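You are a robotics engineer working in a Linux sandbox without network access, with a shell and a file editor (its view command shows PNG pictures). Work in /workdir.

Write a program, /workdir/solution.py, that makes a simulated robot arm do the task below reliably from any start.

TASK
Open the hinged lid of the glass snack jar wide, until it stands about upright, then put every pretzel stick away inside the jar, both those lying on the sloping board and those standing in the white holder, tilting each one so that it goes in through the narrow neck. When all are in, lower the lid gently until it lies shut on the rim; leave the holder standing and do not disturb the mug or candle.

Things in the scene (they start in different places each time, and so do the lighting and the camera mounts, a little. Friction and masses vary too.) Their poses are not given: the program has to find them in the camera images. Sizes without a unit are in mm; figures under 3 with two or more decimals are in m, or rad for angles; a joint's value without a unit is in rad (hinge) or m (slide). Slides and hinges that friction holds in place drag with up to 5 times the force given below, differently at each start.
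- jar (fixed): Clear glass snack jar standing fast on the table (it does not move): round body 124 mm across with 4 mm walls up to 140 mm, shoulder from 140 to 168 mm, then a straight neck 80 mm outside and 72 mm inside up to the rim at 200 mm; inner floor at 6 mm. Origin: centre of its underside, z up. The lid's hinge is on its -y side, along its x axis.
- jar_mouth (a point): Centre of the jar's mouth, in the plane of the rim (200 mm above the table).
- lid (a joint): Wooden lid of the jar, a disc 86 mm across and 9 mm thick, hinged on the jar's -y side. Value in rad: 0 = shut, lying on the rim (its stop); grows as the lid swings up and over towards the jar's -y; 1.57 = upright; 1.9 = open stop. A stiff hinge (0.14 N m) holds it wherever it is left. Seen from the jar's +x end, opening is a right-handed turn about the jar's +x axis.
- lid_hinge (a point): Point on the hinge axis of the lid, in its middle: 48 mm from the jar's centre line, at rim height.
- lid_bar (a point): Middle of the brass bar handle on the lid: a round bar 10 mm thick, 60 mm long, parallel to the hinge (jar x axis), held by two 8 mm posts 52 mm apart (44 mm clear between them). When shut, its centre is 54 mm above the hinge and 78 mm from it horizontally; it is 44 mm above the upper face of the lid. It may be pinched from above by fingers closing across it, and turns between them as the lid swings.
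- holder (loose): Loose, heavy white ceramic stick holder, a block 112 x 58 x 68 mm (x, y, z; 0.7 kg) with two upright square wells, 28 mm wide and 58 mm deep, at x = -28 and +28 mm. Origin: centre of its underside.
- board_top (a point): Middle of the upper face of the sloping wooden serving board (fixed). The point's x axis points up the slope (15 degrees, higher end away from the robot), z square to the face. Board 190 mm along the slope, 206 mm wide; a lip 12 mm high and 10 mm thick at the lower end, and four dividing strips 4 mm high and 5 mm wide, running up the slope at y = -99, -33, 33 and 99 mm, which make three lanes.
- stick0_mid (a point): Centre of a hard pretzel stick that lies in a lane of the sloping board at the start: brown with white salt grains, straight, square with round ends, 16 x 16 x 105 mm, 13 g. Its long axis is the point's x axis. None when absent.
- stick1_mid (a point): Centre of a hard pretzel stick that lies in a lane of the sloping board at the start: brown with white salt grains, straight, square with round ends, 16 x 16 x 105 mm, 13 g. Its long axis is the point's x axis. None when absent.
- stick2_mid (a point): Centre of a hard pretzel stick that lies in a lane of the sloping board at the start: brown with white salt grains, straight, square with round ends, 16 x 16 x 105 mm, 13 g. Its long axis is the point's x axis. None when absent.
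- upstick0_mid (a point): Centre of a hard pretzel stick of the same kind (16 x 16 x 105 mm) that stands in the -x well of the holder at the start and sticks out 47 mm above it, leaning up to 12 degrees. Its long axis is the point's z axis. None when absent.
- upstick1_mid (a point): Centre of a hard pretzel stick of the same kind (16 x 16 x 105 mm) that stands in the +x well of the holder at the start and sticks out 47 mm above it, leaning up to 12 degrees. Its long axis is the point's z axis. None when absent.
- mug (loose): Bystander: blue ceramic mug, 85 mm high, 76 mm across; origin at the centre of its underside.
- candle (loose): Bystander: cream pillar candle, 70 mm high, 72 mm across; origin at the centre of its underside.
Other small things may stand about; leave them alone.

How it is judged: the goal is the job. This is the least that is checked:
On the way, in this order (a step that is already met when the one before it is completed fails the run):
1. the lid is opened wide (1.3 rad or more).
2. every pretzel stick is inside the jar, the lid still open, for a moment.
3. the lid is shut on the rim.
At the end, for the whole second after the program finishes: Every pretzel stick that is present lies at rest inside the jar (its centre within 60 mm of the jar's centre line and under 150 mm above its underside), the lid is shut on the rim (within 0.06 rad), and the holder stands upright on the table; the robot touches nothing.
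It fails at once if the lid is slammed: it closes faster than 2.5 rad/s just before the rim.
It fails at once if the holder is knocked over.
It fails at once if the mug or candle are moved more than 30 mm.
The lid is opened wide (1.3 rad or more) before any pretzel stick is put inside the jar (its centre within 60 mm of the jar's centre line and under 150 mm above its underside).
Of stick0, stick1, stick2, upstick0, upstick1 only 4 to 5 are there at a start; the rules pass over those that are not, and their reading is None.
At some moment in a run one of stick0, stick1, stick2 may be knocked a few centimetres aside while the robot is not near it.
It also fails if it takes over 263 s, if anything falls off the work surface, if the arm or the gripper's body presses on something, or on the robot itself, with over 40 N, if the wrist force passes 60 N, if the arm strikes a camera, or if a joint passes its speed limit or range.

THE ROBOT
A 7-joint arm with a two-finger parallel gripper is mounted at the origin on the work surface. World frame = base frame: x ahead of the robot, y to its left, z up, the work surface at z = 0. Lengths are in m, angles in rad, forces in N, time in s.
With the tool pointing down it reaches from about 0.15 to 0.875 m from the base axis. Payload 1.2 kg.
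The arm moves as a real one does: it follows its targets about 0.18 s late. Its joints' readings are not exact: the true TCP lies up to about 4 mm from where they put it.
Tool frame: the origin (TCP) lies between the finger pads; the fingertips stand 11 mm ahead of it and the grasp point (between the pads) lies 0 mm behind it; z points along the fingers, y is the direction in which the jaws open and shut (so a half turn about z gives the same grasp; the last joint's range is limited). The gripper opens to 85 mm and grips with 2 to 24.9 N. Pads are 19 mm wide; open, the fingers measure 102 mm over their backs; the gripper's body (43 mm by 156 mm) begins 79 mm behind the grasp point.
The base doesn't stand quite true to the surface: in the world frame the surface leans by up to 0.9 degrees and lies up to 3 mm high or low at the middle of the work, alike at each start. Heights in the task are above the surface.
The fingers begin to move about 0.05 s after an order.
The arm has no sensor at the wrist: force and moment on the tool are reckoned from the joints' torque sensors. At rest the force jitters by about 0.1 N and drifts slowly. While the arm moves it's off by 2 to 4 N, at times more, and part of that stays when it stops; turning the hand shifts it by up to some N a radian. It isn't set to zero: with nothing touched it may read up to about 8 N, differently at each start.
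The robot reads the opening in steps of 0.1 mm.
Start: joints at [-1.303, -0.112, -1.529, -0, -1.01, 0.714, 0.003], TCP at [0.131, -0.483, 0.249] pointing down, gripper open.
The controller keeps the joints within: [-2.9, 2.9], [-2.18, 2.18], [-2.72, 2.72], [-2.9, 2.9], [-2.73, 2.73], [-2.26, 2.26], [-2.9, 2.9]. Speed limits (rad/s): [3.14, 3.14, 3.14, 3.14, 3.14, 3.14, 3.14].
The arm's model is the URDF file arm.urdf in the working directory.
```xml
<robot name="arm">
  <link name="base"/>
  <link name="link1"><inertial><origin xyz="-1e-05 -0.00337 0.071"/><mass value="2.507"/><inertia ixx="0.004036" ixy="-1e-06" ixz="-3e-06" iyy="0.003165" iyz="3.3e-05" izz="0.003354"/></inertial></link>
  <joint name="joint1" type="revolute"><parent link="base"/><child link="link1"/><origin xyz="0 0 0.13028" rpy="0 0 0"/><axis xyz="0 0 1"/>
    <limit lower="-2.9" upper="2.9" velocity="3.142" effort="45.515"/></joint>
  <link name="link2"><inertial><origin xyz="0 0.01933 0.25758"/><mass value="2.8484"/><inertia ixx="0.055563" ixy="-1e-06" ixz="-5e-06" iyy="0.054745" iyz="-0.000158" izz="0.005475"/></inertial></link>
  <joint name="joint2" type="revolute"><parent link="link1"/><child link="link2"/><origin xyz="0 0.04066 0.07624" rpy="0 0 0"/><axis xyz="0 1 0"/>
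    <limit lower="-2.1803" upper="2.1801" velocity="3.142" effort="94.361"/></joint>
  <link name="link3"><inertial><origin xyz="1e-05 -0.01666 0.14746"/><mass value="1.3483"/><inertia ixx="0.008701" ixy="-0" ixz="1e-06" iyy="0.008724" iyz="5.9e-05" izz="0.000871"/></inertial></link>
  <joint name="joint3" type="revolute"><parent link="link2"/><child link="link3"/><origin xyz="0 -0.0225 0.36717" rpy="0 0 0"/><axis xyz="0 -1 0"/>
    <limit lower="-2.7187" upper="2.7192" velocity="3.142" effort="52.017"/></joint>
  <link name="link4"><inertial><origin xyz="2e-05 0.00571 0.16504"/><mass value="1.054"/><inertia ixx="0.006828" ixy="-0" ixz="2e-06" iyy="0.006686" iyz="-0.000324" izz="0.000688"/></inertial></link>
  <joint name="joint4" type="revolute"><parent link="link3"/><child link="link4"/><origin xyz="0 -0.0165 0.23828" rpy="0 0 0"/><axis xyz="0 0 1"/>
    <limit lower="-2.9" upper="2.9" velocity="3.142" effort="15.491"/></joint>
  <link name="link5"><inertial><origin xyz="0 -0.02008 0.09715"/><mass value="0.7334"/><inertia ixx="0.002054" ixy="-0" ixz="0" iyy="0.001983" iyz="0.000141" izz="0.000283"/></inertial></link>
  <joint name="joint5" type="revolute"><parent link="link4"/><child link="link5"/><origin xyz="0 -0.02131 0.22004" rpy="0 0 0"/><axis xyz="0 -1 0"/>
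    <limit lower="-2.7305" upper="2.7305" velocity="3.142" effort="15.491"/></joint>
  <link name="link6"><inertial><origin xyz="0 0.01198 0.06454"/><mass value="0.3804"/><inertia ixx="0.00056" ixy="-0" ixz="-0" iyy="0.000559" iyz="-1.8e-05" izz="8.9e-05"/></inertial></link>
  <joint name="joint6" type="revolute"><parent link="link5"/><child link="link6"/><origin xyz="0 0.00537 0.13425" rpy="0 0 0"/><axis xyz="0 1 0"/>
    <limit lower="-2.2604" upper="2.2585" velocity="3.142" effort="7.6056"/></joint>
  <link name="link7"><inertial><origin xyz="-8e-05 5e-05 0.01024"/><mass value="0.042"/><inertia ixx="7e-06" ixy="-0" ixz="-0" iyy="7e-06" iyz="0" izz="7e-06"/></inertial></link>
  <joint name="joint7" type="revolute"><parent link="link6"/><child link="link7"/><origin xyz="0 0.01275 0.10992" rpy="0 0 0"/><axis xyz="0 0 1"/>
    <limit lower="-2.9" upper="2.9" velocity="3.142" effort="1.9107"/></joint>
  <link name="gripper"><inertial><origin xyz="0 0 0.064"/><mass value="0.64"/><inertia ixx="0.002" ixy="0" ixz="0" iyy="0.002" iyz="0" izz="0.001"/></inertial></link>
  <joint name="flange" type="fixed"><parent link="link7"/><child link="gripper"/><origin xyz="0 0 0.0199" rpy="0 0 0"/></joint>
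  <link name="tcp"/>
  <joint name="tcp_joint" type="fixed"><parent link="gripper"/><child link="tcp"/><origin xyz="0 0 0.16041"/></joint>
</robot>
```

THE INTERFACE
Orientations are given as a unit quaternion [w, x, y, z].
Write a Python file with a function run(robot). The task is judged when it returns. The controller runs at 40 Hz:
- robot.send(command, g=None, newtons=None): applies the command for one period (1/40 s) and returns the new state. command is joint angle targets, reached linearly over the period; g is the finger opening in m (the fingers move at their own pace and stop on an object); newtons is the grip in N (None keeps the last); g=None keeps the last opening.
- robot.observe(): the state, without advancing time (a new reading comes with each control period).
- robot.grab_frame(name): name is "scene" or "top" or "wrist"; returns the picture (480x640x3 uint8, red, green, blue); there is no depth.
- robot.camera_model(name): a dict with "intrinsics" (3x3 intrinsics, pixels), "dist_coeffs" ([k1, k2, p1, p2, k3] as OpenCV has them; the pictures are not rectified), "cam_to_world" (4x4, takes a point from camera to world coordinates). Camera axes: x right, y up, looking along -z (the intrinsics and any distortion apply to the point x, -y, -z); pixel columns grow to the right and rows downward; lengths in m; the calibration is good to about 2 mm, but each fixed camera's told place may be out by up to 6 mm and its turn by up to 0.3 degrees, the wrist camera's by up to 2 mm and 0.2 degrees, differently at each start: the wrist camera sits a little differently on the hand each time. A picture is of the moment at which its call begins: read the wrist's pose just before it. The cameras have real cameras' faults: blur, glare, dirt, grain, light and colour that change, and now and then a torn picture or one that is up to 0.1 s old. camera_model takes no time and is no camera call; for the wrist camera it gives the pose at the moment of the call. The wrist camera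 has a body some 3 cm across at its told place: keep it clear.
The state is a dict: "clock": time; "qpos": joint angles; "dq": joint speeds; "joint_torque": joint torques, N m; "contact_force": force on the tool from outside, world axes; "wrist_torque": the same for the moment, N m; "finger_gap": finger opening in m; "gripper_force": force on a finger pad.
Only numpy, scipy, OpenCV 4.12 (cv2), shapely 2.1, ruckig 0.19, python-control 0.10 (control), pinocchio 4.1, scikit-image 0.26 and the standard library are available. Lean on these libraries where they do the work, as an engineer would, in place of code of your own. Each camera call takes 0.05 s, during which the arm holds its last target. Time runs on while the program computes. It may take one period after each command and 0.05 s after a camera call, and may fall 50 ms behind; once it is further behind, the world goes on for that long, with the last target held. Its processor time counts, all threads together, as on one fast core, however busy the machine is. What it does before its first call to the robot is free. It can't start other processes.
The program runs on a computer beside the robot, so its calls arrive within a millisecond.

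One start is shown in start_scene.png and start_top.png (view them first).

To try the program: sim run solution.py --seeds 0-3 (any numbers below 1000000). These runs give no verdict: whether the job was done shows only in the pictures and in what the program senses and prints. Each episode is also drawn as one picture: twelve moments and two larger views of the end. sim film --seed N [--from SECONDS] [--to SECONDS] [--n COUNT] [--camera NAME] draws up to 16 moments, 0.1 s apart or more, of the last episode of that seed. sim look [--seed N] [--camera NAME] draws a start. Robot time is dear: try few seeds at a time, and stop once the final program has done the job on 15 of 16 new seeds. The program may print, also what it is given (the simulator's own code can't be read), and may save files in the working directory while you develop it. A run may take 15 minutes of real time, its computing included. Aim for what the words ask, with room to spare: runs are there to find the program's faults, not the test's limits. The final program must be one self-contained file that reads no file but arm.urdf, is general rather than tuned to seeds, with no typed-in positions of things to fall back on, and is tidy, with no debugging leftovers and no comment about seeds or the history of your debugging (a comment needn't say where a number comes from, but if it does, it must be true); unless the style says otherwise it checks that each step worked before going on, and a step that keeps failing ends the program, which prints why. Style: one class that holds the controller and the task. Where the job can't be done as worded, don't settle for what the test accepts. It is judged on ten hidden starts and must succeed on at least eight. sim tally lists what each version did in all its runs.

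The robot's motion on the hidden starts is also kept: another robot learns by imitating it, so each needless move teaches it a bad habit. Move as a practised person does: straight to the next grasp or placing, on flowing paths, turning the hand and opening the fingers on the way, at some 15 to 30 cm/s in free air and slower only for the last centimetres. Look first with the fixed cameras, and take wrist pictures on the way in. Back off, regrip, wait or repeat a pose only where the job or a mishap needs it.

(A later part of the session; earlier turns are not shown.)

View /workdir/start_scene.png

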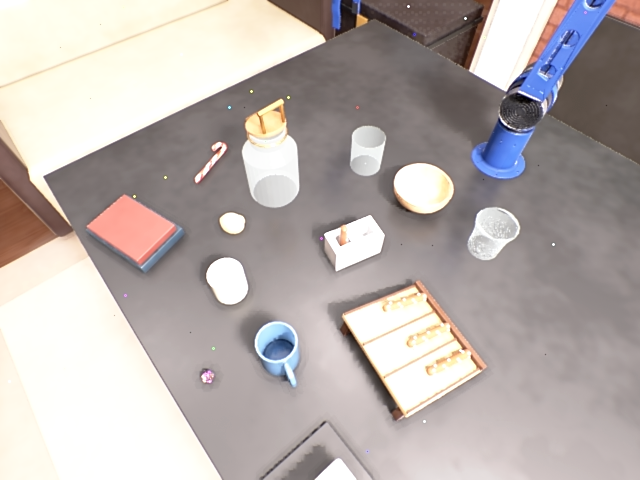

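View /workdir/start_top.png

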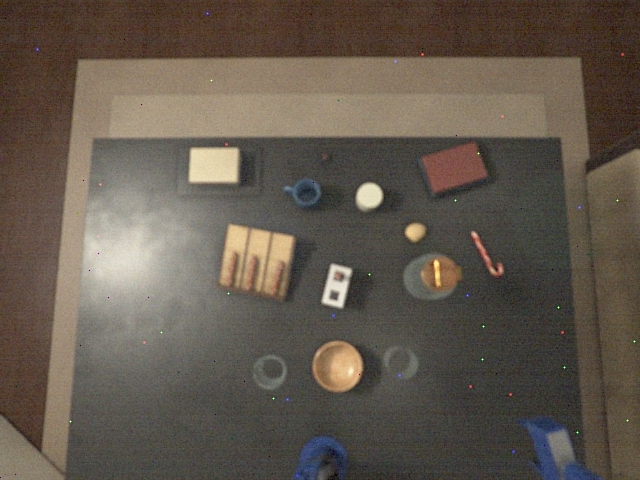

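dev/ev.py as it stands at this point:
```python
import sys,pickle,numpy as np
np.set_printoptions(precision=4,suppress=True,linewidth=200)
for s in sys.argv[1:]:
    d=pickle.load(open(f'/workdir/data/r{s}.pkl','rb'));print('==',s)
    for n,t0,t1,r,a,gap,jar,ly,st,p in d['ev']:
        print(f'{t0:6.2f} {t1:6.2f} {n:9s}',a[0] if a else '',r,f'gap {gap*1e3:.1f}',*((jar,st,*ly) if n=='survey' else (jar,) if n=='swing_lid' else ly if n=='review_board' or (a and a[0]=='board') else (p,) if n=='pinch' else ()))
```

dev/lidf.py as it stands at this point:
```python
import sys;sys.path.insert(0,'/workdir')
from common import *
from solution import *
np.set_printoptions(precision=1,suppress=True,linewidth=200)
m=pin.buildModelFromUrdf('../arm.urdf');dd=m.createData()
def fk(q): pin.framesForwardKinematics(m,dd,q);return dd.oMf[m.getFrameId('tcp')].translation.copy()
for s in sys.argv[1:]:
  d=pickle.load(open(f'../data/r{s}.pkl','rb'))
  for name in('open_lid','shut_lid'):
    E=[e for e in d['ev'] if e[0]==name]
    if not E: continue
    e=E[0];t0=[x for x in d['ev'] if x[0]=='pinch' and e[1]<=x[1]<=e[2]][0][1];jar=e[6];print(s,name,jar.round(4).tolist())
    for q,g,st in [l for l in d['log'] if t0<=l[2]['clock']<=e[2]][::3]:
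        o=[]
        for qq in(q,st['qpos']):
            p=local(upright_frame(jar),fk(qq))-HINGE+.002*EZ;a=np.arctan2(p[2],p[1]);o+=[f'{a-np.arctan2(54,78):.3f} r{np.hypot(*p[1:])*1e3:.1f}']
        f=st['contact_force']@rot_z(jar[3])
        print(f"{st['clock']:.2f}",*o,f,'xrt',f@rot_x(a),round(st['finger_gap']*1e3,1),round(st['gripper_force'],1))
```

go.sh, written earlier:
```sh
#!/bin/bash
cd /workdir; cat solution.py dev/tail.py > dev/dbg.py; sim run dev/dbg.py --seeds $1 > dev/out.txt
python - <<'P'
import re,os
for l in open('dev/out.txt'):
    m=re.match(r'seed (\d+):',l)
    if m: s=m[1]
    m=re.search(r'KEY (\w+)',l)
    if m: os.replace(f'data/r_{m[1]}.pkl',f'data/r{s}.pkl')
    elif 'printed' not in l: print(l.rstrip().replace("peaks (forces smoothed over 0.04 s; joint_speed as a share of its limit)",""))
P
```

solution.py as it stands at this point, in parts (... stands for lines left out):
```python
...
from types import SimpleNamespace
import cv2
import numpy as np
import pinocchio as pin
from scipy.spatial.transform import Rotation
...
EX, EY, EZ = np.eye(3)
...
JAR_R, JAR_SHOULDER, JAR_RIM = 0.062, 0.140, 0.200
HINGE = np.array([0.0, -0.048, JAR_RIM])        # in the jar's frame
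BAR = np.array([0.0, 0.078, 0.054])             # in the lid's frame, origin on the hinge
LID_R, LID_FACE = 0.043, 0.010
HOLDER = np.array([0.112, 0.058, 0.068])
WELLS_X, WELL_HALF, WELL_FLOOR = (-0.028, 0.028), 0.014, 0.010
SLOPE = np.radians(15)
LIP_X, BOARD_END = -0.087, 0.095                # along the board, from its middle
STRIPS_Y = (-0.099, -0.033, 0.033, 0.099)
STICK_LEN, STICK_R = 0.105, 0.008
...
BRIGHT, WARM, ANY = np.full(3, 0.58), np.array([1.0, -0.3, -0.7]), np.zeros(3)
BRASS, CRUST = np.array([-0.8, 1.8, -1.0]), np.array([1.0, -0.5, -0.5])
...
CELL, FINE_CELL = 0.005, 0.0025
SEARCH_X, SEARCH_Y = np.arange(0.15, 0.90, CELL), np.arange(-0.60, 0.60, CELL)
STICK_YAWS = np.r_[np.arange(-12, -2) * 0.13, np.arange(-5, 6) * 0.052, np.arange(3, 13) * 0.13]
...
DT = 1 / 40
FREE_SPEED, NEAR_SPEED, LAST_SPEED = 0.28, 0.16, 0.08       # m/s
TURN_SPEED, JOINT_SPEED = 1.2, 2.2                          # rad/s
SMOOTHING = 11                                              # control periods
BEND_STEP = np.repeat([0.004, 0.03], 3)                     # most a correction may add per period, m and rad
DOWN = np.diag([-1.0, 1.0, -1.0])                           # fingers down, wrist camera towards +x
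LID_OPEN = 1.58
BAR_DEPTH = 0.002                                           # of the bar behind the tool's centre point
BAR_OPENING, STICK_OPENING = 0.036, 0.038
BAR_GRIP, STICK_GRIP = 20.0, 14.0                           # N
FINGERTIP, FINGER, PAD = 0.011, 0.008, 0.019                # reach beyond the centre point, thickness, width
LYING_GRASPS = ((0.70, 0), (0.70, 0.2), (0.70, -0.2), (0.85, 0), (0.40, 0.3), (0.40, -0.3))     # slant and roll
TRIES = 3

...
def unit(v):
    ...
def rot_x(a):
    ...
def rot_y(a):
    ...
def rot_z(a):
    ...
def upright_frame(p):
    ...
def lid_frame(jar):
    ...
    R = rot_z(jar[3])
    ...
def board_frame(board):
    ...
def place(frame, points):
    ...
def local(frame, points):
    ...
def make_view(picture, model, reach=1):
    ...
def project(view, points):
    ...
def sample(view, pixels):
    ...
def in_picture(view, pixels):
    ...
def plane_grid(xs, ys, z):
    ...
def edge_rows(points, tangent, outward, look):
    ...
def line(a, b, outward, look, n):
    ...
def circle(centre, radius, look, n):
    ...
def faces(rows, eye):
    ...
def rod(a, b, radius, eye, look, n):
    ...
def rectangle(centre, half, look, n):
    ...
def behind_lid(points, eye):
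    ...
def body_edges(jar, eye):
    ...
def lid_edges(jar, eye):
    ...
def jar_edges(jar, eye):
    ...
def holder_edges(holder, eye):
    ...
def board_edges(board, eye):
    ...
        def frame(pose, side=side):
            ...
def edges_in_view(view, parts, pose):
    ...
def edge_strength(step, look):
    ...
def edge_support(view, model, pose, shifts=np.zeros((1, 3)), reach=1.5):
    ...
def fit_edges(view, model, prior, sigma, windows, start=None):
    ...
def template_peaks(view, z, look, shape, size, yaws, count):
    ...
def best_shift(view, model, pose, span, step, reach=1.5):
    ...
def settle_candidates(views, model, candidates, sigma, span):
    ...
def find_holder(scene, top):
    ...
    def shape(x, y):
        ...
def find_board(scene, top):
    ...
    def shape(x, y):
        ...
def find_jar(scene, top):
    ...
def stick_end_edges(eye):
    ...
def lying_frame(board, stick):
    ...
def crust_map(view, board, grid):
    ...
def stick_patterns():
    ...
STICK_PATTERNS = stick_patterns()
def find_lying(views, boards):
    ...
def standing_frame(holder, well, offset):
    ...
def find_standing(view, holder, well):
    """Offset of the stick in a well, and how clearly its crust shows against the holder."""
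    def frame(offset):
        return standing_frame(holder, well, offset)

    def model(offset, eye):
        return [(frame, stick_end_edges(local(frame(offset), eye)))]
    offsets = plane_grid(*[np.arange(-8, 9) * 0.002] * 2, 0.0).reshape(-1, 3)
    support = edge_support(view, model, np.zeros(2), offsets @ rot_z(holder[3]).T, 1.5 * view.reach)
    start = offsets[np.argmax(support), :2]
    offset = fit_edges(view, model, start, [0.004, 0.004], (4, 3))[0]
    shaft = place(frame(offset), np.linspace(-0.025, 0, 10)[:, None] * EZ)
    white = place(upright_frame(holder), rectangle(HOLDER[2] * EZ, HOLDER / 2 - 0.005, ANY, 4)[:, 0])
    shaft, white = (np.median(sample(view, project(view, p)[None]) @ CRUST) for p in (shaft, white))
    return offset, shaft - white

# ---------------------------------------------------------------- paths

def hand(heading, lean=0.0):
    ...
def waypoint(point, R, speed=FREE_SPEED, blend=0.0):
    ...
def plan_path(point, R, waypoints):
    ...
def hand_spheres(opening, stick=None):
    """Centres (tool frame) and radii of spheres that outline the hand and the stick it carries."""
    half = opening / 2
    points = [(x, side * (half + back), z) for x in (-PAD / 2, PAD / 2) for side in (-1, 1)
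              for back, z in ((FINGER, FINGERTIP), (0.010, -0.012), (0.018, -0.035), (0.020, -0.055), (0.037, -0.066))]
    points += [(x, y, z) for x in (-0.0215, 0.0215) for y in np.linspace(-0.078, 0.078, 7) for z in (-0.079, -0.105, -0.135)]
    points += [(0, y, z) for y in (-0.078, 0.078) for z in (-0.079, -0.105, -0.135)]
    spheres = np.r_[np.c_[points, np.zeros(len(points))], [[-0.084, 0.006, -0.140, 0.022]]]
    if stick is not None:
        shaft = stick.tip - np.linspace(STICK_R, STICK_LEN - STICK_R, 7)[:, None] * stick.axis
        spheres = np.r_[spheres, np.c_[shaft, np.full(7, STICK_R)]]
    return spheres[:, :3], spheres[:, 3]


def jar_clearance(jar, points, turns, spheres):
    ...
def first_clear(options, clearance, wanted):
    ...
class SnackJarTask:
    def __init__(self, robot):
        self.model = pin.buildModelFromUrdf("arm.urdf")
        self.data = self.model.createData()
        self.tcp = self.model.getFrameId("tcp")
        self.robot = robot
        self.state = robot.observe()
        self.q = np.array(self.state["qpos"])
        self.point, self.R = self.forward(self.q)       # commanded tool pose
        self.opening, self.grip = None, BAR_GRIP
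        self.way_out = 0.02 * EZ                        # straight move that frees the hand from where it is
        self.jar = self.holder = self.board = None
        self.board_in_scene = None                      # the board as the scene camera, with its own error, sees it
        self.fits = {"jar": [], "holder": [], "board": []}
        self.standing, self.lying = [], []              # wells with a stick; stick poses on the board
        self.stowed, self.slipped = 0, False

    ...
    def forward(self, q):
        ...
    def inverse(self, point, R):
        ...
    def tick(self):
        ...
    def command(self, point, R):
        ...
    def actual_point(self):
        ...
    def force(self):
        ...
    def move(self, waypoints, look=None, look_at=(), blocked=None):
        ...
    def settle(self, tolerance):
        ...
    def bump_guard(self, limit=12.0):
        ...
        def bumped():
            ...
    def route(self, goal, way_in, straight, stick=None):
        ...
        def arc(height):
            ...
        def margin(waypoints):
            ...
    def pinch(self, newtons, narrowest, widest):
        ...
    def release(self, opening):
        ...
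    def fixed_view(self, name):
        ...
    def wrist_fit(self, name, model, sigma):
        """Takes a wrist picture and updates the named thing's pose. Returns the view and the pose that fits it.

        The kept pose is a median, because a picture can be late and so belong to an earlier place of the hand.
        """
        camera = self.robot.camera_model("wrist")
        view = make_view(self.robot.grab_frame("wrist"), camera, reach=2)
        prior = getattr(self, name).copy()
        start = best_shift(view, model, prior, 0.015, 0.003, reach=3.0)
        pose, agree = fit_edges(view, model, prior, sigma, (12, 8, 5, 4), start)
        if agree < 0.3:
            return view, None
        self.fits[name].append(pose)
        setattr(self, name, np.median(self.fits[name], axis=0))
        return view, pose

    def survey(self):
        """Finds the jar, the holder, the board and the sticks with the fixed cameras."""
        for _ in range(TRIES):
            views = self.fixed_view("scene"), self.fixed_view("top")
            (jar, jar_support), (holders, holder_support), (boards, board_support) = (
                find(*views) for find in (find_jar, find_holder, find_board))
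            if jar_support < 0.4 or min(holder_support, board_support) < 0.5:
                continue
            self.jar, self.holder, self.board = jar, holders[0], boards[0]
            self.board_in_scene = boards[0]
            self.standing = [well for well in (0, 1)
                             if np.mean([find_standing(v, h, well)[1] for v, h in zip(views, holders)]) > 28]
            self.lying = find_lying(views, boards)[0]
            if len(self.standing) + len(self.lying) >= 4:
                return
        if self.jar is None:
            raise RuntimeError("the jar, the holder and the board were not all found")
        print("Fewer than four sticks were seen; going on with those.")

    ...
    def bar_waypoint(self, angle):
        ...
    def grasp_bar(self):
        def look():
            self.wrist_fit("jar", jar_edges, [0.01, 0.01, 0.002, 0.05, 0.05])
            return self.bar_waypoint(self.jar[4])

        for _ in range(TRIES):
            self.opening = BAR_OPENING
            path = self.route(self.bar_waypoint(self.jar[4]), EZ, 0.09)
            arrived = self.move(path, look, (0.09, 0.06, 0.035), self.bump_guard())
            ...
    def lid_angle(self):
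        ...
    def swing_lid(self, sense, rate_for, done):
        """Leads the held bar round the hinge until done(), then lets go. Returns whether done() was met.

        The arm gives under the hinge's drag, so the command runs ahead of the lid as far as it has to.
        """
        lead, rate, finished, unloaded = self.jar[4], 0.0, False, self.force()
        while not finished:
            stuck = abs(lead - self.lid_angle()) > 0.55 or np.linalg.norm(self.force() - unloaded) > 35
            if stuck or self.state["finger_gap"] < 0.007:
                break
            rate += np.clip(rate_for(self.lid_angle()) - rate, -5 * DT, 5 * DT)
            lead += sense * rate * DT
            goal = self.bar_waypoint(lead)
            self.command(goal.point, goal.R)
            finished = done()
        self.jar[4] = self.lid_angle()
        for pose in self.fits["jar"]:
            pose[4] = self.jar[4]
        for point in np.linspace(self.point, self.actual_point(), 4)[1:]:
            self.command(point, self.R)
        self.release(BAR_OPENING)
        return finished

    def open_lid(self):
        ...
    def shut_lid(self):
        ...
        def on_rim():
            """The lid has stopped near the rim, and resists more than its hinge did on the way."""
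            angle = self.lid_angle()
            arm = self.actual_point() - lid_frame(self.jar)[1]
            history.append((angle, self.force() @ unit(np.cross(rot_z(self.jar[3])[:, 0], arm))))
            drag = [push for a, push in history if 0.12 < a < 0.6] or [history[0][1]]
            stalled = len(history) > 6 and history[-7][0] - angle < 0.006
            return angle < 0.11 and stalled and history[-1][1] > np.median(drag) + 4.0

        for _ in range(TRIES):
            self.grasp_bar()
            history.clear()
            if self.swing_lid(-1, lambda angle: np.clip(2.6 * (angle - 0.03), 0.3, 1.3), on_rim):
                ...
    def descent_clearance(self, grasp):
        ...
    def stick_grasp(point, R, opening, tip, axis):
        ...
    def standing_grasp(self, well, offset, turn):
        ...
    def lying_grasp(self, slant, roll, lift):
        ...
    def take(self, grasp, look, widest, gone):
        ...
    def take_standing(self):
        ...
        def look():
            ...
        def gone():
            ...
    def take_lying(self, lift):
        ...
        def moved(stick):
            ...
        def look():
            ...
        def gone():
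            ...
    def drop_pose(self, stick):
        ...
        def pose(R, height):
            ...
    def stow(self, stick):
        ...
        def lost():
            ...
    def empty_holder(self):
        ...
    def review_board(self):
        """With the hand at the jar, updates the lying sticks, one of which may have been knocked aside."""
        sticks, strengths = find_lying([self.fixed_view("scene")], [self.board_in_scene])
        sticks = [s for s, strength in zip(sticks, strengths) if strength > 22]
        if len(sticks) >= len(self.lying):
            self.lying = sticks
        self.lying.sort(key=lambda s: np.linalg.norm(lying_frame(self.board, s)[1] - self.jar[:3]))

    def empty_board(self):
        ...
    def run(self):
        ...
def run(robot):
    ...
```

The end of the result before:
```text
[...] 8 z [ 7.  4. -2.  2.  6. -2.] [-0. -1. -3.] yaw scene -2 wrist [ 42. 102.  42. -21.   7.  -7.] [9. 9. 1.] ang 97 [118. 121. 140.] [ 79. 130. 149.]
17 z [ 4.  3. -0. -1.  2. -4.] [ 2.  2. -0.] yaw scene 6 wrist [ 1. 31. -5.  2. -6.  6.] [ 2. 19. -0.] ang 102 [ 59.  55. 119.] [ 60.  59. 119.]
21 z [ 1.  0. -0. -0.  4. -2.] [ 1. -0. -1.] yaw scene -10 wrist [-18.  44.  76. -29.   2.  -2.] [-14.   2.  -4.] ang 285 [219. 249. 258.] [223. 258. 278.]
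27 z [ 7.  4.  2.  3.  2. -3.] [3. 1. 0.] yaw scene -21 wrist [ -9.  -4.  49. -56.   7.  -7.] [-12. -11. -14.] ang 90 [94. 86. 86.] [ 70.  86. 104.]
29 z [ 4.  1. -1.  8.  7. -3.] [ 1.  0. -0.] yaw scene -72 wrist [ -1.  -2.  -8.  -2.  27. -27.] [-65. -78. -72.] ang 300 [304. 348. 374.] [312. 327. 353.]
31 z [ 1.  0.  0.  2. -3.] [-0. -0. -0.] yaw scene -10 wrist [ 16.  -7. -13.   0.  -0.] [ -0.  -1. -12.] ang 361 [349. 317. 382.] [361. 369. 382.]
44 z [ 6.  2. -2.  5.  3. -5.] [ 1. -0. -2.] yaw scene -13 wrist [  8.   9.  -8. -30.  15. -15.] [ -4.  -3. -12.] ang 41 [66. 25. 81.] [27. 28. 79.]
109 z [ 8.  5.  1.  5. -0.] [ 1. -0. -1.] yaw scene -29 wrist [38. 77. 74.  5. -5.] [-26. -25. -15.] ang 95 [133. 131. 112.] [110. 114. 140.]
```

```bash
cd /workdir; python - <<'E'
s=open('solution.py').read()
def sub(a,b):
    global s
    assert a in s,a
    s=s.replace(a,b)
sub("""        prior = getattr(self, name).copy()
        start = best_shift(view, model, prior, 0.015, 0.003, reach=3.0)
        pose, agree = fit_edges(view, model, prior, sigma, (12, 8, 5, 4), start)
""","""        start = best_shift(view, model, getattr(self, name), 0.015, 0.003, reach=3.0)
        pose, agree = fit_edges(view, model, self.surveyed[name], sigma, (12, 8, 5, 4), start)
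""")
sub("        self.board_in_scene = None                      # the board as the scene camera, with its own error, sees it\n",
    "        self.surveyed = {}                              # their poses as the scene camera, with its own error, sees them\n")
sub("""self.fits = {"jar": [], "holder": [], "board": []}\n""","""self.fits = {"jar": [], "holder": [], "board": []}      # and as each wrist picture does\n""")
sub("            self.board_in_scene = boards[0]\n","            self.surveyed = {name: getattr(self, name).copy() for name in self.fits}\n")
sub("[self.board_in_scene]",'[self.surveyed["board"]]')
sub('for pose in self.fits["jar"]:','for pose in self.fits["jar"] + [self.surveyed["jar"]]:')
sub("[0.01, 0.01, 0.002, 0.05, 0.05]","[0.01, 0.01, 0.001, 0.02, 0.04]")
sub("(0.09, 0.06, 0.035)","(0.075, 0.052, 0.03)")
sub("BAR_DEPTH = 0.002                                           # of the bar behind the tool's centre point",
    "BAR_DEPTH = 0.006                                           # deep in the pads: turning, the bar rolls towards the tips")
sub("if 0.12 < a < 0.6]","if 0.15 < a < 0.6]");sub("angle < 0.11 and stalled","angle < 0.13 and stalled");sub("2.6 * (angle - 0.03)","2.6 * (angle - 0.06)")
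sub("    return offset, shaft - white\n\n#","    return offset, shaft - white\n\n\n#")
sub("    points += [(x, y, z) for x in (-0.0215, 0.0215) for y in np.linspace(-0.078, 0.078, 7) for z in (-0.079, -0.105, -0.135)]\n    points += [(0, y, z) for y in (-0.078, 0.078) for z in (-0.079, -0.105, -0.135)]\n    spheres = np.r_[np.c_[points, np.zeros(len(points))], [[-0.084, 0.006, -0.140, 0.022]]]\n",
"""    for z in (-0.079, -0.105, -0.135):
        points += [(x, y, z) for x in (-0.0215, 0.0215) for y in np.linspace(-0.078, 0.078, 7)]
        points += [(0, y, z) for y in (-0.078, 0.078)]
    camera = [-0.084, 0.006, -0.140, 0.022]
    spheres = np.r_[np.c_[points, np.zeros(len(points))], [camera]]
""")
open('solution.py','w').write(s)
E
cd dev; cp tail.py tail_full.py; cat >> tail.py <<'E'
def _lid_only(self):
    self.survey();self.open_lid()
    R=hand(self.jar[3]-.3,.7);g=waypoint(self.jar[:3]+.23*EZ,R,.12)
    self.move(self.route(g,EZ,.06));self.way_out=.05*EZ;self.shut_lid()
SnackJarTask.run=_lid_only
E
./go.sh 109,5,21,102,112,29 | grep -v drawn; cp tail_full.py tail.py; python ev.py 109 5 21 102 112 29 | grep -E "==|swing|pinch"; python lidf.py 109 | awk 'NR%2==0'
```

```text
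seed 109: ran (14.11 s, 0.38 s of it while the program computed)
  : {'wrist_N': 13.57, 'joint_speed': 0.44}
seed 5: ran (13.92 s, 0.42 s of it while the program computed)
  : {'wrist_N': 14.19, 'joint_speed': 0.42}
seed 21: ran (15.0 s, 0.62 s of it while the program computed)
  : {'wrist_N': 18.12, 'joint_speed': 0.53}
seed 102: ran (14.77 s, 0.4 s of it while the program computed)
  : {'wrist_N': 23.15, 'joint_speed': 0.52}
seed 112: ran (14.5 s, 0.3 s of it while the program computed)
  : {'wrist_N': 20.54, 'joint_speed': 0.55}
seed 29: ran (14.29 s, 0.37 s of it while the program computed)
  : {'wrist_N': 19.18, 'joint_speed': 0.54}
6 run
== 109
  3.41   3.81 pinch      True gap 9.5 [ 0.5412 -0.2708  0.2588]
  3.81   5.58 swing_lid  True gap 30.0 [ 0.5385 -0.2922  0.0003 -0.1282  1.5511]
  9.21   9.61 pinch      True gap 9.5 [ 0.5244 -0.394   0.2711]
  9.61  11.88 swing_lid  True gap 30.0 [ 0.5386 -0.2921 -0.0004 -0.1385 -0.0193]
== 5
  3.27   3.62 pinch      True gap 9.5 [ 0.4885 -0.2638  0.2596]
  3.62   5.45 swing_lid  True gap 30.0 [ 0.485  -0.2838 -0.0003 -0.1693  1.5608]
  9.07   9.47 pinch      True gap 9.5 [ 0.4679 -0.3844  0.2712]
  9.47  11.72 swing_lid  True gap 30.0 [ 0.4849 -0.2838 -0.0008 -0.1673 -0.0039]
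== 21
  4.22   4.65 pinch      True gap 9.5 [ 0.5601 -0.0204  0.2659]
  4.65   6.40 swing_lid  True gap 30.0 [ 0.5558 -0.0338  0.0001 -0.3125  1.5605]
 10.03  10.43 pinch      True gap 9.5 [ 0.5235 -0.1314  0.271 ]
 10.43  12.80 swing_lid  True gap 30.0 [ 0.5555 -0.0338 -0.0005 -0.3171 -0.0216]
== 102
  3.88   4.28 pinch      True gap 9.5 [ 0.4977 -0.009   0.2516]
  4.28   6.17 swing_lid  True gap 30.0 [ 0.4937 -0.0344 -0.002  -0.1566  1.551 ]
  9.82  10.20 pinch      True gap 9.5 [ 0.4785 -0.1358  0.2702]
 10.20  12.57 swing_lid  True gap 30.0 [ 0.4938 -0.0343 -0.0014 -0.1501 -0.0184]
== 112
  3.77   4.17 pinch      True gap 9.5 [ 0.4934 -0.0144  0.2684]
  4.17   5.92 swing_lid  True gap 30.0 [ 0.4891 -0.025   0.0005 -0.3866  1.5607]
  9.55   9.93 pinch      True gap 9.5 [ 0.4502 -0.1205  0.2708]
  9.93  12.30 swing_lid  True gap 30.0 [ 0.4891 -0.0249 -0.0004 -0.3868 -0.017 ]
== 29
  3.79   4.17 pinch      True gap 9.5 [ 0.4825 -0.031   0.2721]
  4.17   5.79 swing_lid  True gap 30.0 [ 0.4813 -0.0371  0.0002 -0.1876  1.5523]
  9.42   9.82 pinch      True gap 9.5 [ 0.4621 -0.138   0.2707]
  9.82  12.09 swing_lid  True gap 30.0 [ 0.4811 -0.037  -0.0008 -0.1868 -0.0205]
3.41 0.111 r92.2 0.157 r93.3 [ 0.4 -0.8 -1.1] xrt [ 0.4 -1.3 -0.2] 36.0 0.0
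3.56 0.111 r92.2 0.131 r91.3 [ 0.4 -0.5 -1.4] xrt [ 0.4 -1.4 -0.7] 33.1 0.0
3.71 0.111 r92.2 0.119 r92.0 [ 1.8  2.9 -0.2] xrt [ 1.8  2.  -2.1] 15.6 1.3
3.86 0.120 r92.2 0.097 r94.1 [ 0.4  0.4 -0.7] xrt [ 0.4 -0.1 -0.8] 9.5 20.0
4.01 0.227 r91.9 0.097 r94.1 [-0.5 -1.1 -0.9] xrt [-0.5 -1.5  0. ] 9.5 20.0
4.16 0.423 r91.4 0.140 r94.0 [ 1.4  4.3 -5.4] xrt [ 1.4 -0.5 -6.8] 9.5 20.0
4.31 0.625 r91.1 0.300 r93.9 [ 1.1  8.4 -1.2] xrt [ 1.1  4.2 -7.3] 9.5 20.0
4.46 0.829 r90.9 0.495 r94.2 [-4.3  8.6  2.3] xrt [-4.3  6.  -6.7] 9.6 20.0
4.61 1.032 r90.9 0.701 r94.6 [-2.9  8.1  7.2] xrt [-2.9  9.1 -5.9] 9.6 20.0
4.76 1.236 r91.0 0.920 r93.9 [-3.8  6.5  7.7] xrt [-3.8  8.  -6.1] 9.5 20.0
4.91 1.439 r91.3 1.143 r92.4 [-2.5  5.8  6.3] xrt [-2.5  5.2 -6.8] 9.5 20.0
5.06 1.605 r91.6 1.360 r91.2 [-1.8  2.7  4.8] xrt [-1.8  3.4 -4.3] 9.5 20.0
5.21 1.681 r91.8 1.535 r90.6 [-2.7  2.3  2.3] xrt [-2.7  0.7 -3.1] 9.5 20.0
5.36 1.576 r90.5 1.629 r90.3 [-2.5  1.8  2.3] xrt [-2.5  0.7 -2.8] 9.5 20.0
5.51 1.576 r90.5 1.640 r90.7 [-2.5  0.3 -3.3] xrt [-2.5 -2.8  1.8] 20.5 0.0
109 shut_lid [0.5386, -0.2921, -0.0004, -0.1385, -0.0193]
9.28 1.607 r91.6 1.591 r93.7 [-0.4 -1.   0.4] xrt [-0.4  0.9  0.6] 36.0 0.0
9.43 1.607 r91.6 1.603 r92.3 [ 0.1 -0.2 -0.4] xrt [ 0.1 -0.2  0.4] 25.0 0.0
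9.58 1.607 r91.6 1.613 r92.7 [-0.7 -0.6  0.4] xrt [-0.7  0.7  0.2] 9.5 20.0
9.73 1.559 r91.5 1.614 r92.7 [-0.7 -0.1  0.9] xrt [-0.7  0.8 -0.5] 9.5 20.0
9.88 1.395 r91.2 1.611 r92.7 [ 0.1 -5.8  2.1] xrt [0.1 5.2 3.4] 9.6 20.0
10.03 1.192 r91.0 1.506 r93.0 [ 0.  -9.6  0.5] xrt [0.  5.4 8. ] 9.6 20.0
10.18 0.989 r90.9 1.309 r94.0 [-0.8 -8.9  1.2] xrt [-0.8  4.2  8. ] 9.6 20.0
10.33 0.785 r90.9 1.111 r95.2 [-1.8 -7.5  7. ] xrt [-1.8  8.1  6.4] 9.6 20.0
10.48 0.582 r91.1 0.900 r95.3 [-1.4 -6.1  9.1] xrt [-1.4  8.6  6.7] 9.6 20.0
10.63 0.379 r91.5 0.671 r94.7 [-2.3 -4.2  7.6] xrt [-2.3  6.   6.3] 9.6 20.0
10.78 0.183 r92.0 0.446 r94.2 [-1.9 -1.5  7.8] xrt [-1.9  6.1  5.2] 9.6 20.0
10.93 0.056 r92.4 0.229 r93.9 [-1.2 -1.6  3.8] xrt [-1.2  1.7  3.7] 9.5 20.0
11.08 -0.001 r92.5 0.086 r94.0 [-0.2 -2.8  4.2] xrt [-0.2  0.5  5. ] 9.5 20.0
11.23 -0.047 r92.7 0.006 r94.0 [-0.  -3.   3.5] xrt [-0.  -0.5  4.6] 9.5 20.0
11.38 -0.093 r92.8 -0.046 r94.1 [-1.7 -2.3  3.6] xrt [-1.7 -0.   4.2] 9.5 20.0
11.53 -0.139 r93.0 -0.055 r94.0 [-1.7 -1.4 11.7] xrt [-1.7  4.9 10.8] 9.6 20.0
11.68 -0.055 r94.0 -0.054 r94.0 [-1.7 -1.8  9.5] xrt [-1.7  3.5  9.1] 9.6 20.0
11.83 -0.055 r94.0 -0.090 r95.8 [ 1.3 -2.4 -1. ] xrt [ 1.3 -2.6  0.3] 23.6 0.0
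11.98 -0.038 r95.0 -0.096 r96.5 [ 2.1 -2.  -1.9] xrt [ 2.1 -2.6 -0.7] 35.2 0.0
12.13 0.107 r105.8 -0.066 r96.3 [-0.3 -1.9 -3.2] xrt [-0.3 -3.3 -1.8] 36.0 0.0
12.28 0.255 r122.8 0.097 r103.5 [ 0.4 -0.7 -3.8] xrt [ 0.4 -3.  -2.5] 36.0 0.0
12.43 0.329 r134.8 0.257 r119.1 [-1.8 -2.7 -3.9] xrt [-1.8 -4.7 -0.5] 36.0 0.0
12.58 0.332 r135.4 0.328 r131.4 [-1.7  0.3 -3. ] xrt [-1.7 -2.3 -2.1] 36.0 0.0
```

```bash
cd /workdir && wc solution.py && awk 'length>125' solution.py | wc -l && sim run solution.py --seeds 200-207 2>&1 | tail -60
```

```bash
cd /workdir && cat solution.py | head -420
```

```text
 1039  6198 50133 solution.py
0
seed 200: ran (42.26 s, 0.33 s of it while the program computed)
  peaks (forces smoothed over 0.04 s; joint_speed as a share of its limit): {'wrist_N': 16.34, 'joint_speed': 0.4}
  printed:
    Done: 5 sticks seen at the start, 5 put into the jar, lid shut.
seed 201: ran (42.72 s, 0.37 s of it while the program computed)
  peaks (forces smoothed over 0.04 s; joint_speed as a share of its limit): {'wrist_N': 14.18, 'joint_speed': 0.4}
  printed:
    Done: 5 sticks seen at the start, 5 put into the jar, lid shut.
seed 202: ran (42.52 s, 0.32 s of it while the program computed)
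  peaks (forces smoothed over 0.04 s; joint_speed as a share of its limit): {'wrist_N': 15.49, 'joint_speed': 0.39}
  printed:
    Done: 5 sticks seen at the start, 5 put into the jar, lid shut.
seed 203: ran (3.13 s, 0.93 s of it while the program computed)
  peaks (forces smoothed over 0.04 s; joint_speed as a share of its limit): {'wrist_N': 0.27, 'joint_speed': 0.01}
  printed:
    Stopped: the jar, the holder and the board were not all found
seed 204: ran (37.79 s, 0.42 s of it while the program computed)
  peaks (forces smoothed over 0.04 s; joint_speed as a share of its limit): {'wrist_N': 22.29, 'joint_speed': 0.4}
  printed:
    Done: 4 sticks seen at the start, 4 put into the jar, lid shut.
seed 205: ran (43.58 s, 0.31 s of it while the program computed)
  peaks (forces smoothed over 0.04 s; joint_speed as a share of its limit): {'wrist_N': 18.72, 'joint_speed': 0.38}
  printed:
    Done: 5 sticks seen at the start, 5 put into the jar, lid shut.
seed 206: ran (36.82 s, 0.37 s of it while the program computed)
  peaks (forces smoothed over 0.04 s; joint_speed as a share of its limit): {'wrist_N': 18.86, 'joint_speed': 0.38}
  printed:
    Done: 4 sticks seen at the start, 4 put into the jar, lid shut.
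seed 207: ran (42.61 s, 0.33 s of it while the program computed)
  peaks (forces smoothed over 0.04 s; joint_speed as a share of its limit): {'wrist_N': 16.33, 'joint_speed': 0.43}
  printed:
    Done: 5 sticks seen at the start, 5 put into the jar, lid shut.
seed 200 drawn, picture: /workdir/pics/film_103_200.png
seed 201 drawn, picture: /workdir/pics/film_103_201.png
seed 202 drawn, picture: /workdir/pics/film_103_202.png
seed 204 drawn, picture: /workdir/pics/film_103_204.png
seed 205 drawn, picture: /workdir/pics/film_103_205.png
seed 206 drawn, picture: /workdir/pics/film_103_206.png
seed 207 drawn, picture: /workdir/pics/film_103_207.png
8 run
```

```text
"""Opens the snack jar, puts the pretzel sticks from the holder and the board into it, and shuts it.

The fixed cameras find the jar, the holder and the board by fitting the edges of their known shapes.
Wrist pictures taken on the way in correct each grasp while the arm keeps moving.
"""
from types import SimpleNamespace

import cv2
import numpy as np
import pinocchio as pin
from scipy.spatial.transform import Rotation

cv2.setNumThreads(1)

EX, EY, EZ = np.eye(3)

# Shapes of the things, in m and rad.
JAR_R, JAR_SHOULDER, JAR_RIM = 0.062, 0.140, 0.200
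HINGE = np.array([0.0, -0.048, JAR_RIM])        # in the jar's frame
BAR = np.array([0.0, 0.078, 0.054])             # in the lid's frame, origin on the hinge
LID_R, LID_FACE = 0.043, 0.010
HOLDER = np.array([0.112, 0.058, 0.068])
WELLS_X, WELL_HALF, WELL_FLOOR = (-0.028, 0.028), 0.014, 0.010
SLOPE = np.radians(15)
LIP_X, BOARD_END = -0.087, 0.095                # along the board, from its middle
STRIPS_Y = (-0.099, -0.033, 0.033, 0.099)
STICK_LEN, STICK_R = 0.105, 0.008

# What an edge looks like from its inside: weights on red, green and blue. ANY takes either sign.
BRIGHT, WARM, ANY = np.full(3, 0.58), np.array([1.0, -0.3, -0.7]), np.zeros(3)
BRASS, CRUST = np.array([-0.8, 1.8, -1.0]), np.array([1.0, -0.5, -0.5])

# Search grids.
CELL, FINE_CELL = 0.005, 0.0025
SEARCH_X, SEARCH_Y = np.arange(0.15, 0.90, CELL), np.arange(-0.60, 0.60, CELL)
STICK_YAWS = np.r_[np.arange(-12, -2) * 0.13, np.arange(-5, 6) * 0.052, np.arange(3, 13) * 0.13]

# Motion.
DT = 1 / 40
FREE_SPEED, NEAR_SPEED, LAST_SPEED = 0.28, 0.16, 0.08       # m/s
TURN_SPEED, JOINT_SPEED = 1.2, 2.2                          # rad/s
SMOOTHING = 11                                              # control periods
BEND_STEP = np.repeat([0.004, 0.03], 3)                     # most a correction may add per period, m and rad
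DOWN = np.diag([-1.0, 1.0, -1.0])                           # fingers down, wrist camera towards +x
LID_OPEN = 1.58
BAR_DEPTH = 0.006                                           # deep in the pads: turning, the bar rolls towards the tips
BAR_OPENING, STICK_OPENING = 0.036, 0.038
BAR_GRIP, STICK_GRIP = 20.0, 14.0                           # N
FINGERTIP, FINGER, PAD = 0.011, 0.008, 0.019                # reach beyond the centre point, thickness, width
LYING_GRASPS = ((0.70, 0), (0.70, 0.2), (0.70, -0.2), (0.85, 0), (0.40, 0.3), (0.40, -0.3))     # slant and roll
TRIES = 3


# ---------------------------------------------------------------- geometry

def unit(v):
    return v / (np.linalg.norm(v, axis=-1, keepdims=True) + 1e-12)


def rot_x(a):
    c, s = np.cos(a), np.sin(a)
    return np.array([[1, 0, 0], [0, c, -s], [0, s, c]])


def rot_y(a):
    c, s = np.cos(a), np.sin(a)
    return np.array([[c, 0, s], [0, 1, 0], [-s, 0, c]])


def rot_z(a):
    c, s = np.cos(a), np.sin(a)
    return np.array([[c, -s, 0], [s, c, 0], [0, 0, 1]])


def upright_frame(p):
    """Rotation and origin of a thing with the pose (x, y, z, yaw, ...)."""
    return rot_z(p[3]), p[:3]


def lid_frame(jar):
    """Frame of the lid for the jar pose (x, y, z, yaw, lid angle)."""
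    R = rot_z(jar[3])
    return R @ rot_x(jar[4]), jar[:3] + R @ HINGE


def board_frame(board):
    return rot_z(board[3]) @ rot_y(-SLOPE), board[:3]


def place(frame, points):
    return np.asarray(points) @ frame[0].T + frame[1]


def local(frame, points):
    return (np.asarray(points) - frame[1]) @ frame[0]


# ---------------------------------------------------------------- pictures

def make_view(picture, model, reach=1):
    pose = np.array(model["cam_to_world"], float)
    picture = cv2.medianBlur(picture, 3).astype(np.float32)
    return SimpleNamespace(image=cv2.GaussianBlur(picture, (0, 0), 0.7), K=np.array(model["intrinsics"]),
                           dist=np.array(model["dist_coeffs"]), R=pose[:3, :3] * [1, -1, -1], eye=pose[:3, 3], reach=reach)


def project(view, points):
    c = (points - view.eye) @ view.R
    z = np.maximum(c[..., 2], 1e-3)
    x, y = c[..., 0] / z, c[..., 1] / z
    k1, k2, p1, p2, k3 = view.dist
    r2 = np.minimum(x * x + y * y, 1.5)
    radial = 1 + r2 * (k1 + r2 * (k2 + r2 * k3))
    u = x * radial + 2 * p1 * x * y + p2 * (r2 + 2 * x * x)
    v = y * radial + 2 * p2 * x * y + p1 * (r2 + 2 * y * y)
    return np.stack([view.K[0, 0] * u + view.K[0, 2], view.K[1, 1] * v + view.K[1, 2]], -1)


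def sample(view, pixels):
    """Colours at a two-dimensional array of pixel positions."""
    return cv2.remap(view.image, pixels.astype(np.float32), None, cv2.INTER_LINEAR, borderMode=cv2.BORDER_REPLICATE)


def in_picture(view, pixels):
    h, w = view.image.shape[:2]
    return (pixels[..., 0] > 3) & (pixels[..., 0] < w - 4) & (pixels[..., 1] > 3) & (pixels[..., 1] < h - 4)


def plane_grid(xs, ys, z):
    gx, gy = np.meshgrid(xs, ys, indexing="ij")
    return np.stack([gx, gy, np.full_like(gx, z)], -1)


# ---------------------------------------------------------------- edge models
# A set of edge points is an array with one row per point: place, tangent, outward direction, look.

def edge_rows(points, tangent, outward, look):
    rows = np.empty((len(points), 4, 3))
    rows[:, 0], rows[:, 1], rows[:, 2], rows[:, 3] = points, tangent, outward, look
    return rows


def line(a, b, outward, look, n):
    a, b = np.asarray(a, float), np.asarray(b, float)
    return edge_rows(a + (np.arange(n)[:, None] + 0.5) / n * (b - a), unit(b - a), outward, look)


def circle(centre, radius, look, n):
    a = np.arange(n) * 2 * np.pi / n
    out = np.stack([np.cos(a), np.sin(a), 0 * a], -1)
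    return edge_rows(centre + radius * out, out @ rot_z(np.pi / 2).T, out, look)


def faces(rows, eye):
    return np.einsum("ij,ij->i", rows[:, 2], eye - rows[:, 0]) > 0


def rod(a, b, radius, eye, look, n):
    """The two outline edges of a round rod."""
    a, b = np.asarray(a, float), np.asarray(b, float)
    axis = unit(b - a)
    to_eye = eye - a - axis * (axis @ (eye - a))
    cos = radius / np.linalg.norm(to_eye)
    if cos >= 1:
        return np.empty((0, 4, 3))
    to_eye = unit(to_eye)
    side = np.cross(axis, to_eye) * np.sqrt(1 - cos * cos)
    return np.concatenate([line(a + radius * o, b + radius * o, o, look, n)
                           for o in (cos * to_eye + side, cos * to_eye - side)])


def rectangle(centre, half, look, n):
    corners = centre + np.array([[1, 1, 0], [-1, 1, 0], [-1, -1, 0], [1, -1, 0]]) * [half[0], half[1], 0]
    return np.concatenate([line(corners[i], corners[(i + 1) % 4], out, look, n)
                           for i, out in enumerate((EY, -EX, -EY, EX))])


def behind_lid(points, eye):
    """Which points, in the lid's frame, the lid's disc hides from the eye."""
    t = (LID_FACE / 2 - points[:, 2]) / (eye[2] - points[:, 2] + 1e-9)
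    hit = points + t[:, None] * (eye - points)
    return (t > 0) & (t < 1) & (np.hypot(hit[:, 0], hit[:, 1] + HINGE[1]) < LID_R + 0.003)


def body_edges(jar, eye):
    frame = upright_frame(jar)
    near = local(frame, eye)
    foot, shoulder = circle(0 * EZ, JAR_R, BRIGHT, 40), circle(JAR_SHOULDER * EZ, JAR_R, BRIGHT, 40)
    rows = np.concatenate([foot[faces(foot, near)], shoulder[~faces(shoulder, near)],
                           rod(0 * EZ, JAR_SHOULDER * EZ, JAR_R, near, BRIGHT, 10),
                           circle(0.006 * EZ, JAR_R - 0.004, -BRIGHT, 24)])
    lid = lid_frame(jar)
    return [(upright_frame, rows[~behind_lid(local(lid, place(frame, rows[:, 0])), local(lid, eye))])]


def lid_edges(jar, eye):
    eye = local(lid_frame(jar), eye)
    heights = (LID_FACE, LID_FACE - 0.009)[::1 if eye[2] > 0 else -1]
    near, far = (circle([0, -HINGE[1], z], LID_R, WARM, 40) for z in heights)
    disc = np.concatenate([near[~faces(near, eye)], far[faces(far, eye)]])
    look = BRASS if np.linalg.norm(eye) < 0.45 else ANY     # from afar the handle is too thin to show its colour
    handle = [rod(BAR - 0.03 * EX, BAR + 0.03 * EX, 0.005, eye, look, 14)]
    handle += [rod([x, BAR[1], LID_FACE + 0.002], [x, BAR[1], BAR[2] - 0.006], 0.004, eye, look, 4) for x in (-0.026, 0.026)]
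    handle = np.concatenate(handle)
    return [(lid_frame, np.concatenate([disc[disc[:, 0, 1] > 0.013], handle[~behind_lid(handle[:, 0], eye)]]))]


def jar_edges(jar, eye):
    return body_edges(jar, eye) + lid_edges(jar, eye)


def holder_edges(holder, eye):
    eye = local(upright_frame(holder), eye)
    half = HOLDER / 2
    top, foot = rectangle(HOLDER[2] * EZ, half, BRIGHT, 10), rectangle(0 * EZ, half, BRIGHT, 10)
    foot[:, 2] -= EZ
    rows = [top[~faces(top, eye)], foot[faces(top, eye)]]
    top[:, 2] += EZ
    for sx in (-1, 1):
        for sy in (-1, 1):
            if (sx * eye[0] > half[0]) != (sy * eye[1] > half[1]):
                corner = np.array([sx * half[0], sy * half[1], 0])
                rows.append(line(corner, corner + HOLDER[2] * EZ, unit(np.array([sx, sy, 0.0])), BRIGHT, 4))
    rows += [rectangle(np.array([x, 0, HOLDER[2]]), (WELL_HALF, WELL_HALF), -BRIGHT, 3) for x in WELLS_X]
    return [(upright_frame, np.concatenate(rows))]


def board_edges(board, eye):
    """The board's pose is (x, y, z, yaw) and how far shadow and blur widen the strips on each side."""
    eye = local(board_frame(board), eye)
    lip_z = 0.0 if eye[0] > LIP_X else 0.012
    end_z = -0.010 if eye[0] > BOARD_END else 0.0
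    parts = [(board_frame, np.concatenate([line([LIP_X, -0.095, lip_z], [LIP_X, 0.095, lip_z], EX, -BRIGHT, 24),
                                           line([BOARD_END, -0.095, end_z], [BOARD_END, 0.095, end_z], EX, BRIGHT, 24)]))]
    for side, strips in ((-1, STRIPS_Y[1:]), (1, STRIPS_Y[:-1])):
        def frame(pose, side=side):
            R, origin = board_frame(pose)
            return R, origin + side * pose[4] * R[:, 1]
        rows = []
        for y in np.add(strips, side * 0.0025):
            z = 0.0 if side * (eye[1] - y) > 0 else 0.004
            rows.append(line([LIP_X + 0.01, y, z], [BOARD_END - 0.01, y, z], side * EY, -BRIGHT, 14))
        parts.append((frame, np.concatenate(rows)))
    return parts


# ---------------------------------------------------------------- edge fitting

def edges_in_view(view, parts, pose):
    """Pixel positions, outward pixel normals and looks of a model's edge points."""
    points = np.concatenate([place(frame(pose), rows[:, 0]) for frame, rows in parts])
    tangent, outward = (np.concatenate([rows[:, k] @ frame(pose)[0].T for frame, rows in parts]) for k in (1, 2))
    pixels, along, out = project(view, np.stack([points, points + 1e-3 * tangent, points + 1e-3 * outward]))
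    normal = unit((along - pixels)[:, ::-1] * [1, -1])
    normal *= np.where(np.sum(normal * (out - pixels), -1) < 0, -1, 1)[:, None]
    return points, pixels, normal, np.concatenate([rows[:, 3] for _, rows in parts])


def edge_strength(step, look):
    """Strength of the colour steps (inside less outside), shaped (point, trial, colour)."""
    signed = np.maximum(np.einsum("ijk,ik->ij", step, look), 0)
    return np.where(look.any(1)[:, None], signed, 0.7 * np.sqrt(np.einsum("ijk,ijk->ij", step, step)))


def edge_support(view, model, pose, shifts=np.zeros((1, 3)), reach=1.5):
    """How well (0 to 1) the picture bears out the model's edges, for each shift of the model."""
    points, _, normal, look = edges_in_view(view, model(pose, view.eye), pose)
    pixels = project(view, points[:, None] + shifts)
    step = sample(view, pixels - reach * normal[:, None]) - sample(view, pixels + reach * normal[:, None])
    strength = edge_strength(step, look)
    return np.mean(strength / (strength + 20), 0)


def fit_edges(view, model, prior, sigma, windows, start=None):
    """Moves a model onto the picture's edges. Returns its pose and the share of edge points that agree."""
    pose = np.array(prior if start is None else start, float)
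    agree = 0.0
    for window in windows:
        parts = model(pose, view.eye)
        _, pixels, normal, look = edges_in_view(view, parts, pose)
        seen = in_picture(view, pixels)
        if seen.sum() < 10:
            return pose, 0.0
        reach = view.reach
        offsets = np.arange(-window - 1 - reach, window + 2.0 + reach)
        profile = sample(view, pixels[:, None] + offsets[:, None] * normal[:, None])
        strength = edge_strength(profile[:, :-2 * reach] - profile[:, 2 * reach:], look)
        offsets = offsets[reach + 1:-reach - 1]
        best = np.argmax(strength[:, 1:-1] * np.exp(-0.5 * (offsets / window) ** 2), 1)
        before, peak, after = (strength[np.arange(len(best)), best + k] for k in range(3))
        found = offsets[best] + np.clip(0.5 * (after - before) / np.maximum(2 * peak - before - after, 1e-3), -1, 1)
        weight = seen * peak ** 2 / (peak ** 2 + 12.0 ** 2)
        nudged = [np.concatenate([place(frame(pose + d), rows[:, 0]) for frame, rows in parts])
                  for d in 1e-4 * np.eye(len(pose))]
        J = np.einsum("kij,ij->ik", project(view, np.array(nudged)) - pixels, normal) / 1e-4
        stiffness = np.diag(1 / np.square(sigma))
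        move = np.zeros(len(pose))
        for scale in (0.6 * window, 0.4 * window, 0.25 * window, 0.25 * window):
            w = weight / (1 + ((found - J @ move) / max(scale, 0.8 * reach)) ** 2) ** 2
            move = np.linalg.solve((J.T * w) @ J + stiffness, (J.T * w) @ found + stiffness @ (prior - pose))
        pose += move
        agree = np.sum(weight * (np.abs(found - J @ move) < 1.0 + 0.5 * reach)) / seen.sum()
    return pose, agree


# ---------------------------------------------------------------- first look

def template_peaks(view, z, look, shape, size, yaws, count):
    """Best places (x, y, z, yaw) for a flat pattern shape(x, y) at the height z."""
    plan = sample(view, project(view, plane_grid(SEARCH_X, SEARCH_Y, z))) @ look.astype(np.float32)
    n = int(size / CELL)
    patch = plane_grid(*[np.arange(-n, n + 1) * CELL] * 2, 0.0)
    scores = []
    for yaw in yaws:
        turned = patch @ rot_z(yaw)
        pattern = cv2.GaussianBlur(shape(turned[..., 0], turned[..., 1]).astype(np.float32), (0, 0), 1)
        scores.append(cv2.matchTemplate(plan, pattern, cv2.TM_CCOEFF_NORMED)
                      * np.sqrt(np.abs(cv2.matchTemplate(plan, pattern - pattern.mean(), cv2.TM_CCORR))))
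    score, turn = np.max(scores, 0), np.argmax(scores, 0)
    peaks = []
    for _ in range(count):
        i, j = np.unravel_index(np.argmax(score), score.shape)
        peaks.append(np.array([SEARCH_X[i + n], SEARCH_Y[j + n], z, yaws[turn[i, j]]]))
        score[max(i - 12, 0):i + 13, max(j - 12, 0):j + 13] = -np.inf
    return peaks


def best_shift(view, model, pose, span, step, reach=1.5):
    """The pose, shifted in x and y by up to span, that the picture supports best."""
    shifts = plane_grid(*[np.arange(-span, span + step / 2, step)] * 2, 0.0).reshape(-1, 3)
    support = edge_support(view, model, pose, shifts, reach)
    pose = pose.copy()
    pose[:3] += shifts[np.argmax(support)]
    return pose


def settle_candidates(views, model, candidates, sigma, span):
    """Fits each candidate in each view. Returns the per-view poses and support of the best one."""
    results = []
    for candidate in candidates:
        poses = [best_shift(v, model, candidate, span, 0.004) for v in views]
        poses = [fit_edges(v, model, p, sigma, (4, 3, 2))[0] for v, p in zip(views, poses)]
        results.append((poses, np.mean([edge_support(v, model, p)[0] for v, p in zip(views, poses)])))
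    return max(results, key=lambda r: r[1])


def find_holder(scene, top):
    """The holder's pose (x, y, z, yaw) as each camera sees it, and the edges' support."""
    def shape(x, y):
        wells = (np.abs(np.abs(x) - WELLS_X[1]) < WELL_HALF) & (np.abs(y) < WELL_HALF)
        return (np.abs(x) < HOLDER[0] / 2) * (np.abs(y) < HOLDER[1] / 2) * (1 - 0.6 * wells)
    peaks = template_peaks(top, HOLDER[2], BRIGHT, shape, 0.075, np.arange(-8, 8) * np.pi / 16, 4)
    return settle_candidates((scene, top), holder_edges, [p - [0, 0, HOLDER[2], 0] for p in peaks],
                             [0.02, 0.02, 1e-4, 0.2], 0.020)


def find_board(scene, top):
    """The board's pose as each camera sees it, and the edges' support."""
    def shape(x, y):
        strips = np.abs(np.abs(y) - STRIPS_Y[2]) < 0.004
        return (np.abs(x - 0.005) < 0.088) * (np.abs(y) < 0.098) * (1 - 0.5 * strips)
    peaks = template_peaks(top, 0.05, BRIGHT, shape, 0.135, np.arange(-8, 9) * 0.09, 2)
    return settle_candidates((scene, top), board_edges, [np.r_[p, 0] for p in peaks],
                             [0.02, 0.02, 0.01, 0.2, 1e-4], 0.024)


def find_jar(scene, top):
    """The jar's pose (x, y, z, yaw, lid angle) as the scene camera sees it, and the edges' support."""
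    peaks = template_peaks(top, JAR_RIM + 0.02, WARM, lambda x, y: np.hypot(x, y) < LID_R, 0.06, [0.0], 6)
    poses, support = settle_candidates((scene, top), body_edges, [np.array([p[0], p[1], 0, 0, 0.2]) for p in peaks],
                                       [0.02, 0.02, 1e-4, 1e-3, 1e-3], 0.028)
    trials = [(yaw, angle) for yaw in np.arange(-0.9, 0.91, 0.12) for angle in np.arange(0, 0.95, 0.1)]
    score = [sum(edge_support(v, lid_edges, np.r_[p[:3], t], reach=2.0)[0] for v, p in zip((scene, top), poses))
             for t in trials]
    fits = []
    for k in np.argsort(score)[-4:]:
        pose = fit_edges(scene, jar_edges, np.r_[poses[0][:3], trials[k]], [0.01, 0.01, 0.003, 0.2, 0.2], (3, 3, 2, 2))[0]
        fits.append((edge_support(scene, lid_edges, pose)[0], pose))
    return max(fits, key=lambda f: f[0])[1], support


# ---------------------------------------------------------------- sticks

def stick_end_edges(eye):
    """Outline of a stick's round upper end and the shaft below it, in a frame at the end's centre."""
    ray = unit(-eye)
    side = unit(np.cross(ray, EZ))
    angle = np.linspace(-1.4, 1.4, 9)[:, None]
    out = np.cos(angle) * np.cross(side, ray) + np.sin(angle) * side
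    return np.concatenate([rod(-0.030 * EZ, 0 * EZ, STICK_R, eye, CRUST, 5),
                           edge_rows(STICK_R * out, np.cross(ray, out), out, CRUST)])


def lying_frame(board, stick):
    """Frame of the stick that lies at (x, y, yaw) on the board."""
    frame = board_frame(board)
    return frame[0] @ rot_z(stick[2]), place(frame, [stick[0], stick[1], STICK_R])


def crust_map(view, board, grid):
    """How much each point of a grid over the board looks like a stick: redder than wood, or speckled with salt."""
    pixels = project(view, place(board_frame(board), grid))
    seen, colour = in_picture(view, pixels), sample(view, pixels)
    across = seen & (np.abs(grid[..., 1]) < 0.093)
    along = seen & (grid[..., 0] > LIP_X + 0.005) & (grid[..., 0] < 0.088)
    light = np.log(-np.log(1 - (colour + 3) / 260))      # spreads out the crowded highlights
    red = cv2.morphologyEx(light @ np.float32([100, -190, 90]), cv2.MORPH_CLOSE, np.ones((5, 1)))
    # Overexposed wood has no true colour, so the dark strips set the lowest value that counts.
    strips = red[:, np.abs(np.abs(grid[0, :, 1]) - STRIPS_Y[2]) < 0.004].max(1)
    red = np.maximum(red, np.median(strips[np.abs(grid[:, 0, 0]) < 0.08]) - 18)
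    blue = np.ascontiguousarray(colour[..., 2])
    salt = cv2.blur(np.minimum(np.abs(blue - cv2.blur(blue, (1, 7))), 20), (1, 3))
    clear_of_strips = np.abs(grid[..., 1, None] - STRIPS_Y).min(-1) > 0.008
    crust = red + 1.5 * salt * clear_of_strips
    # The lip looks the same all the way across and the strips all the way up, so rows and columns give the bare look.
    for axis, valid, share in ((1, across, 0.3), (0, along, 0.2)):
        rank = (valid.sum(axis, keepdims=True) * share).astype(int)
        crust = crust - np.take_along_axis(np.sort(np.where(valid, crust, 1e3), axis), rank, axis)
    return np.clip(crust, 0, 60) * seen * (np.abs(grid[..., 0]) < 0.098) * (np.abs(grid[..., 1]) < 0.108)
```

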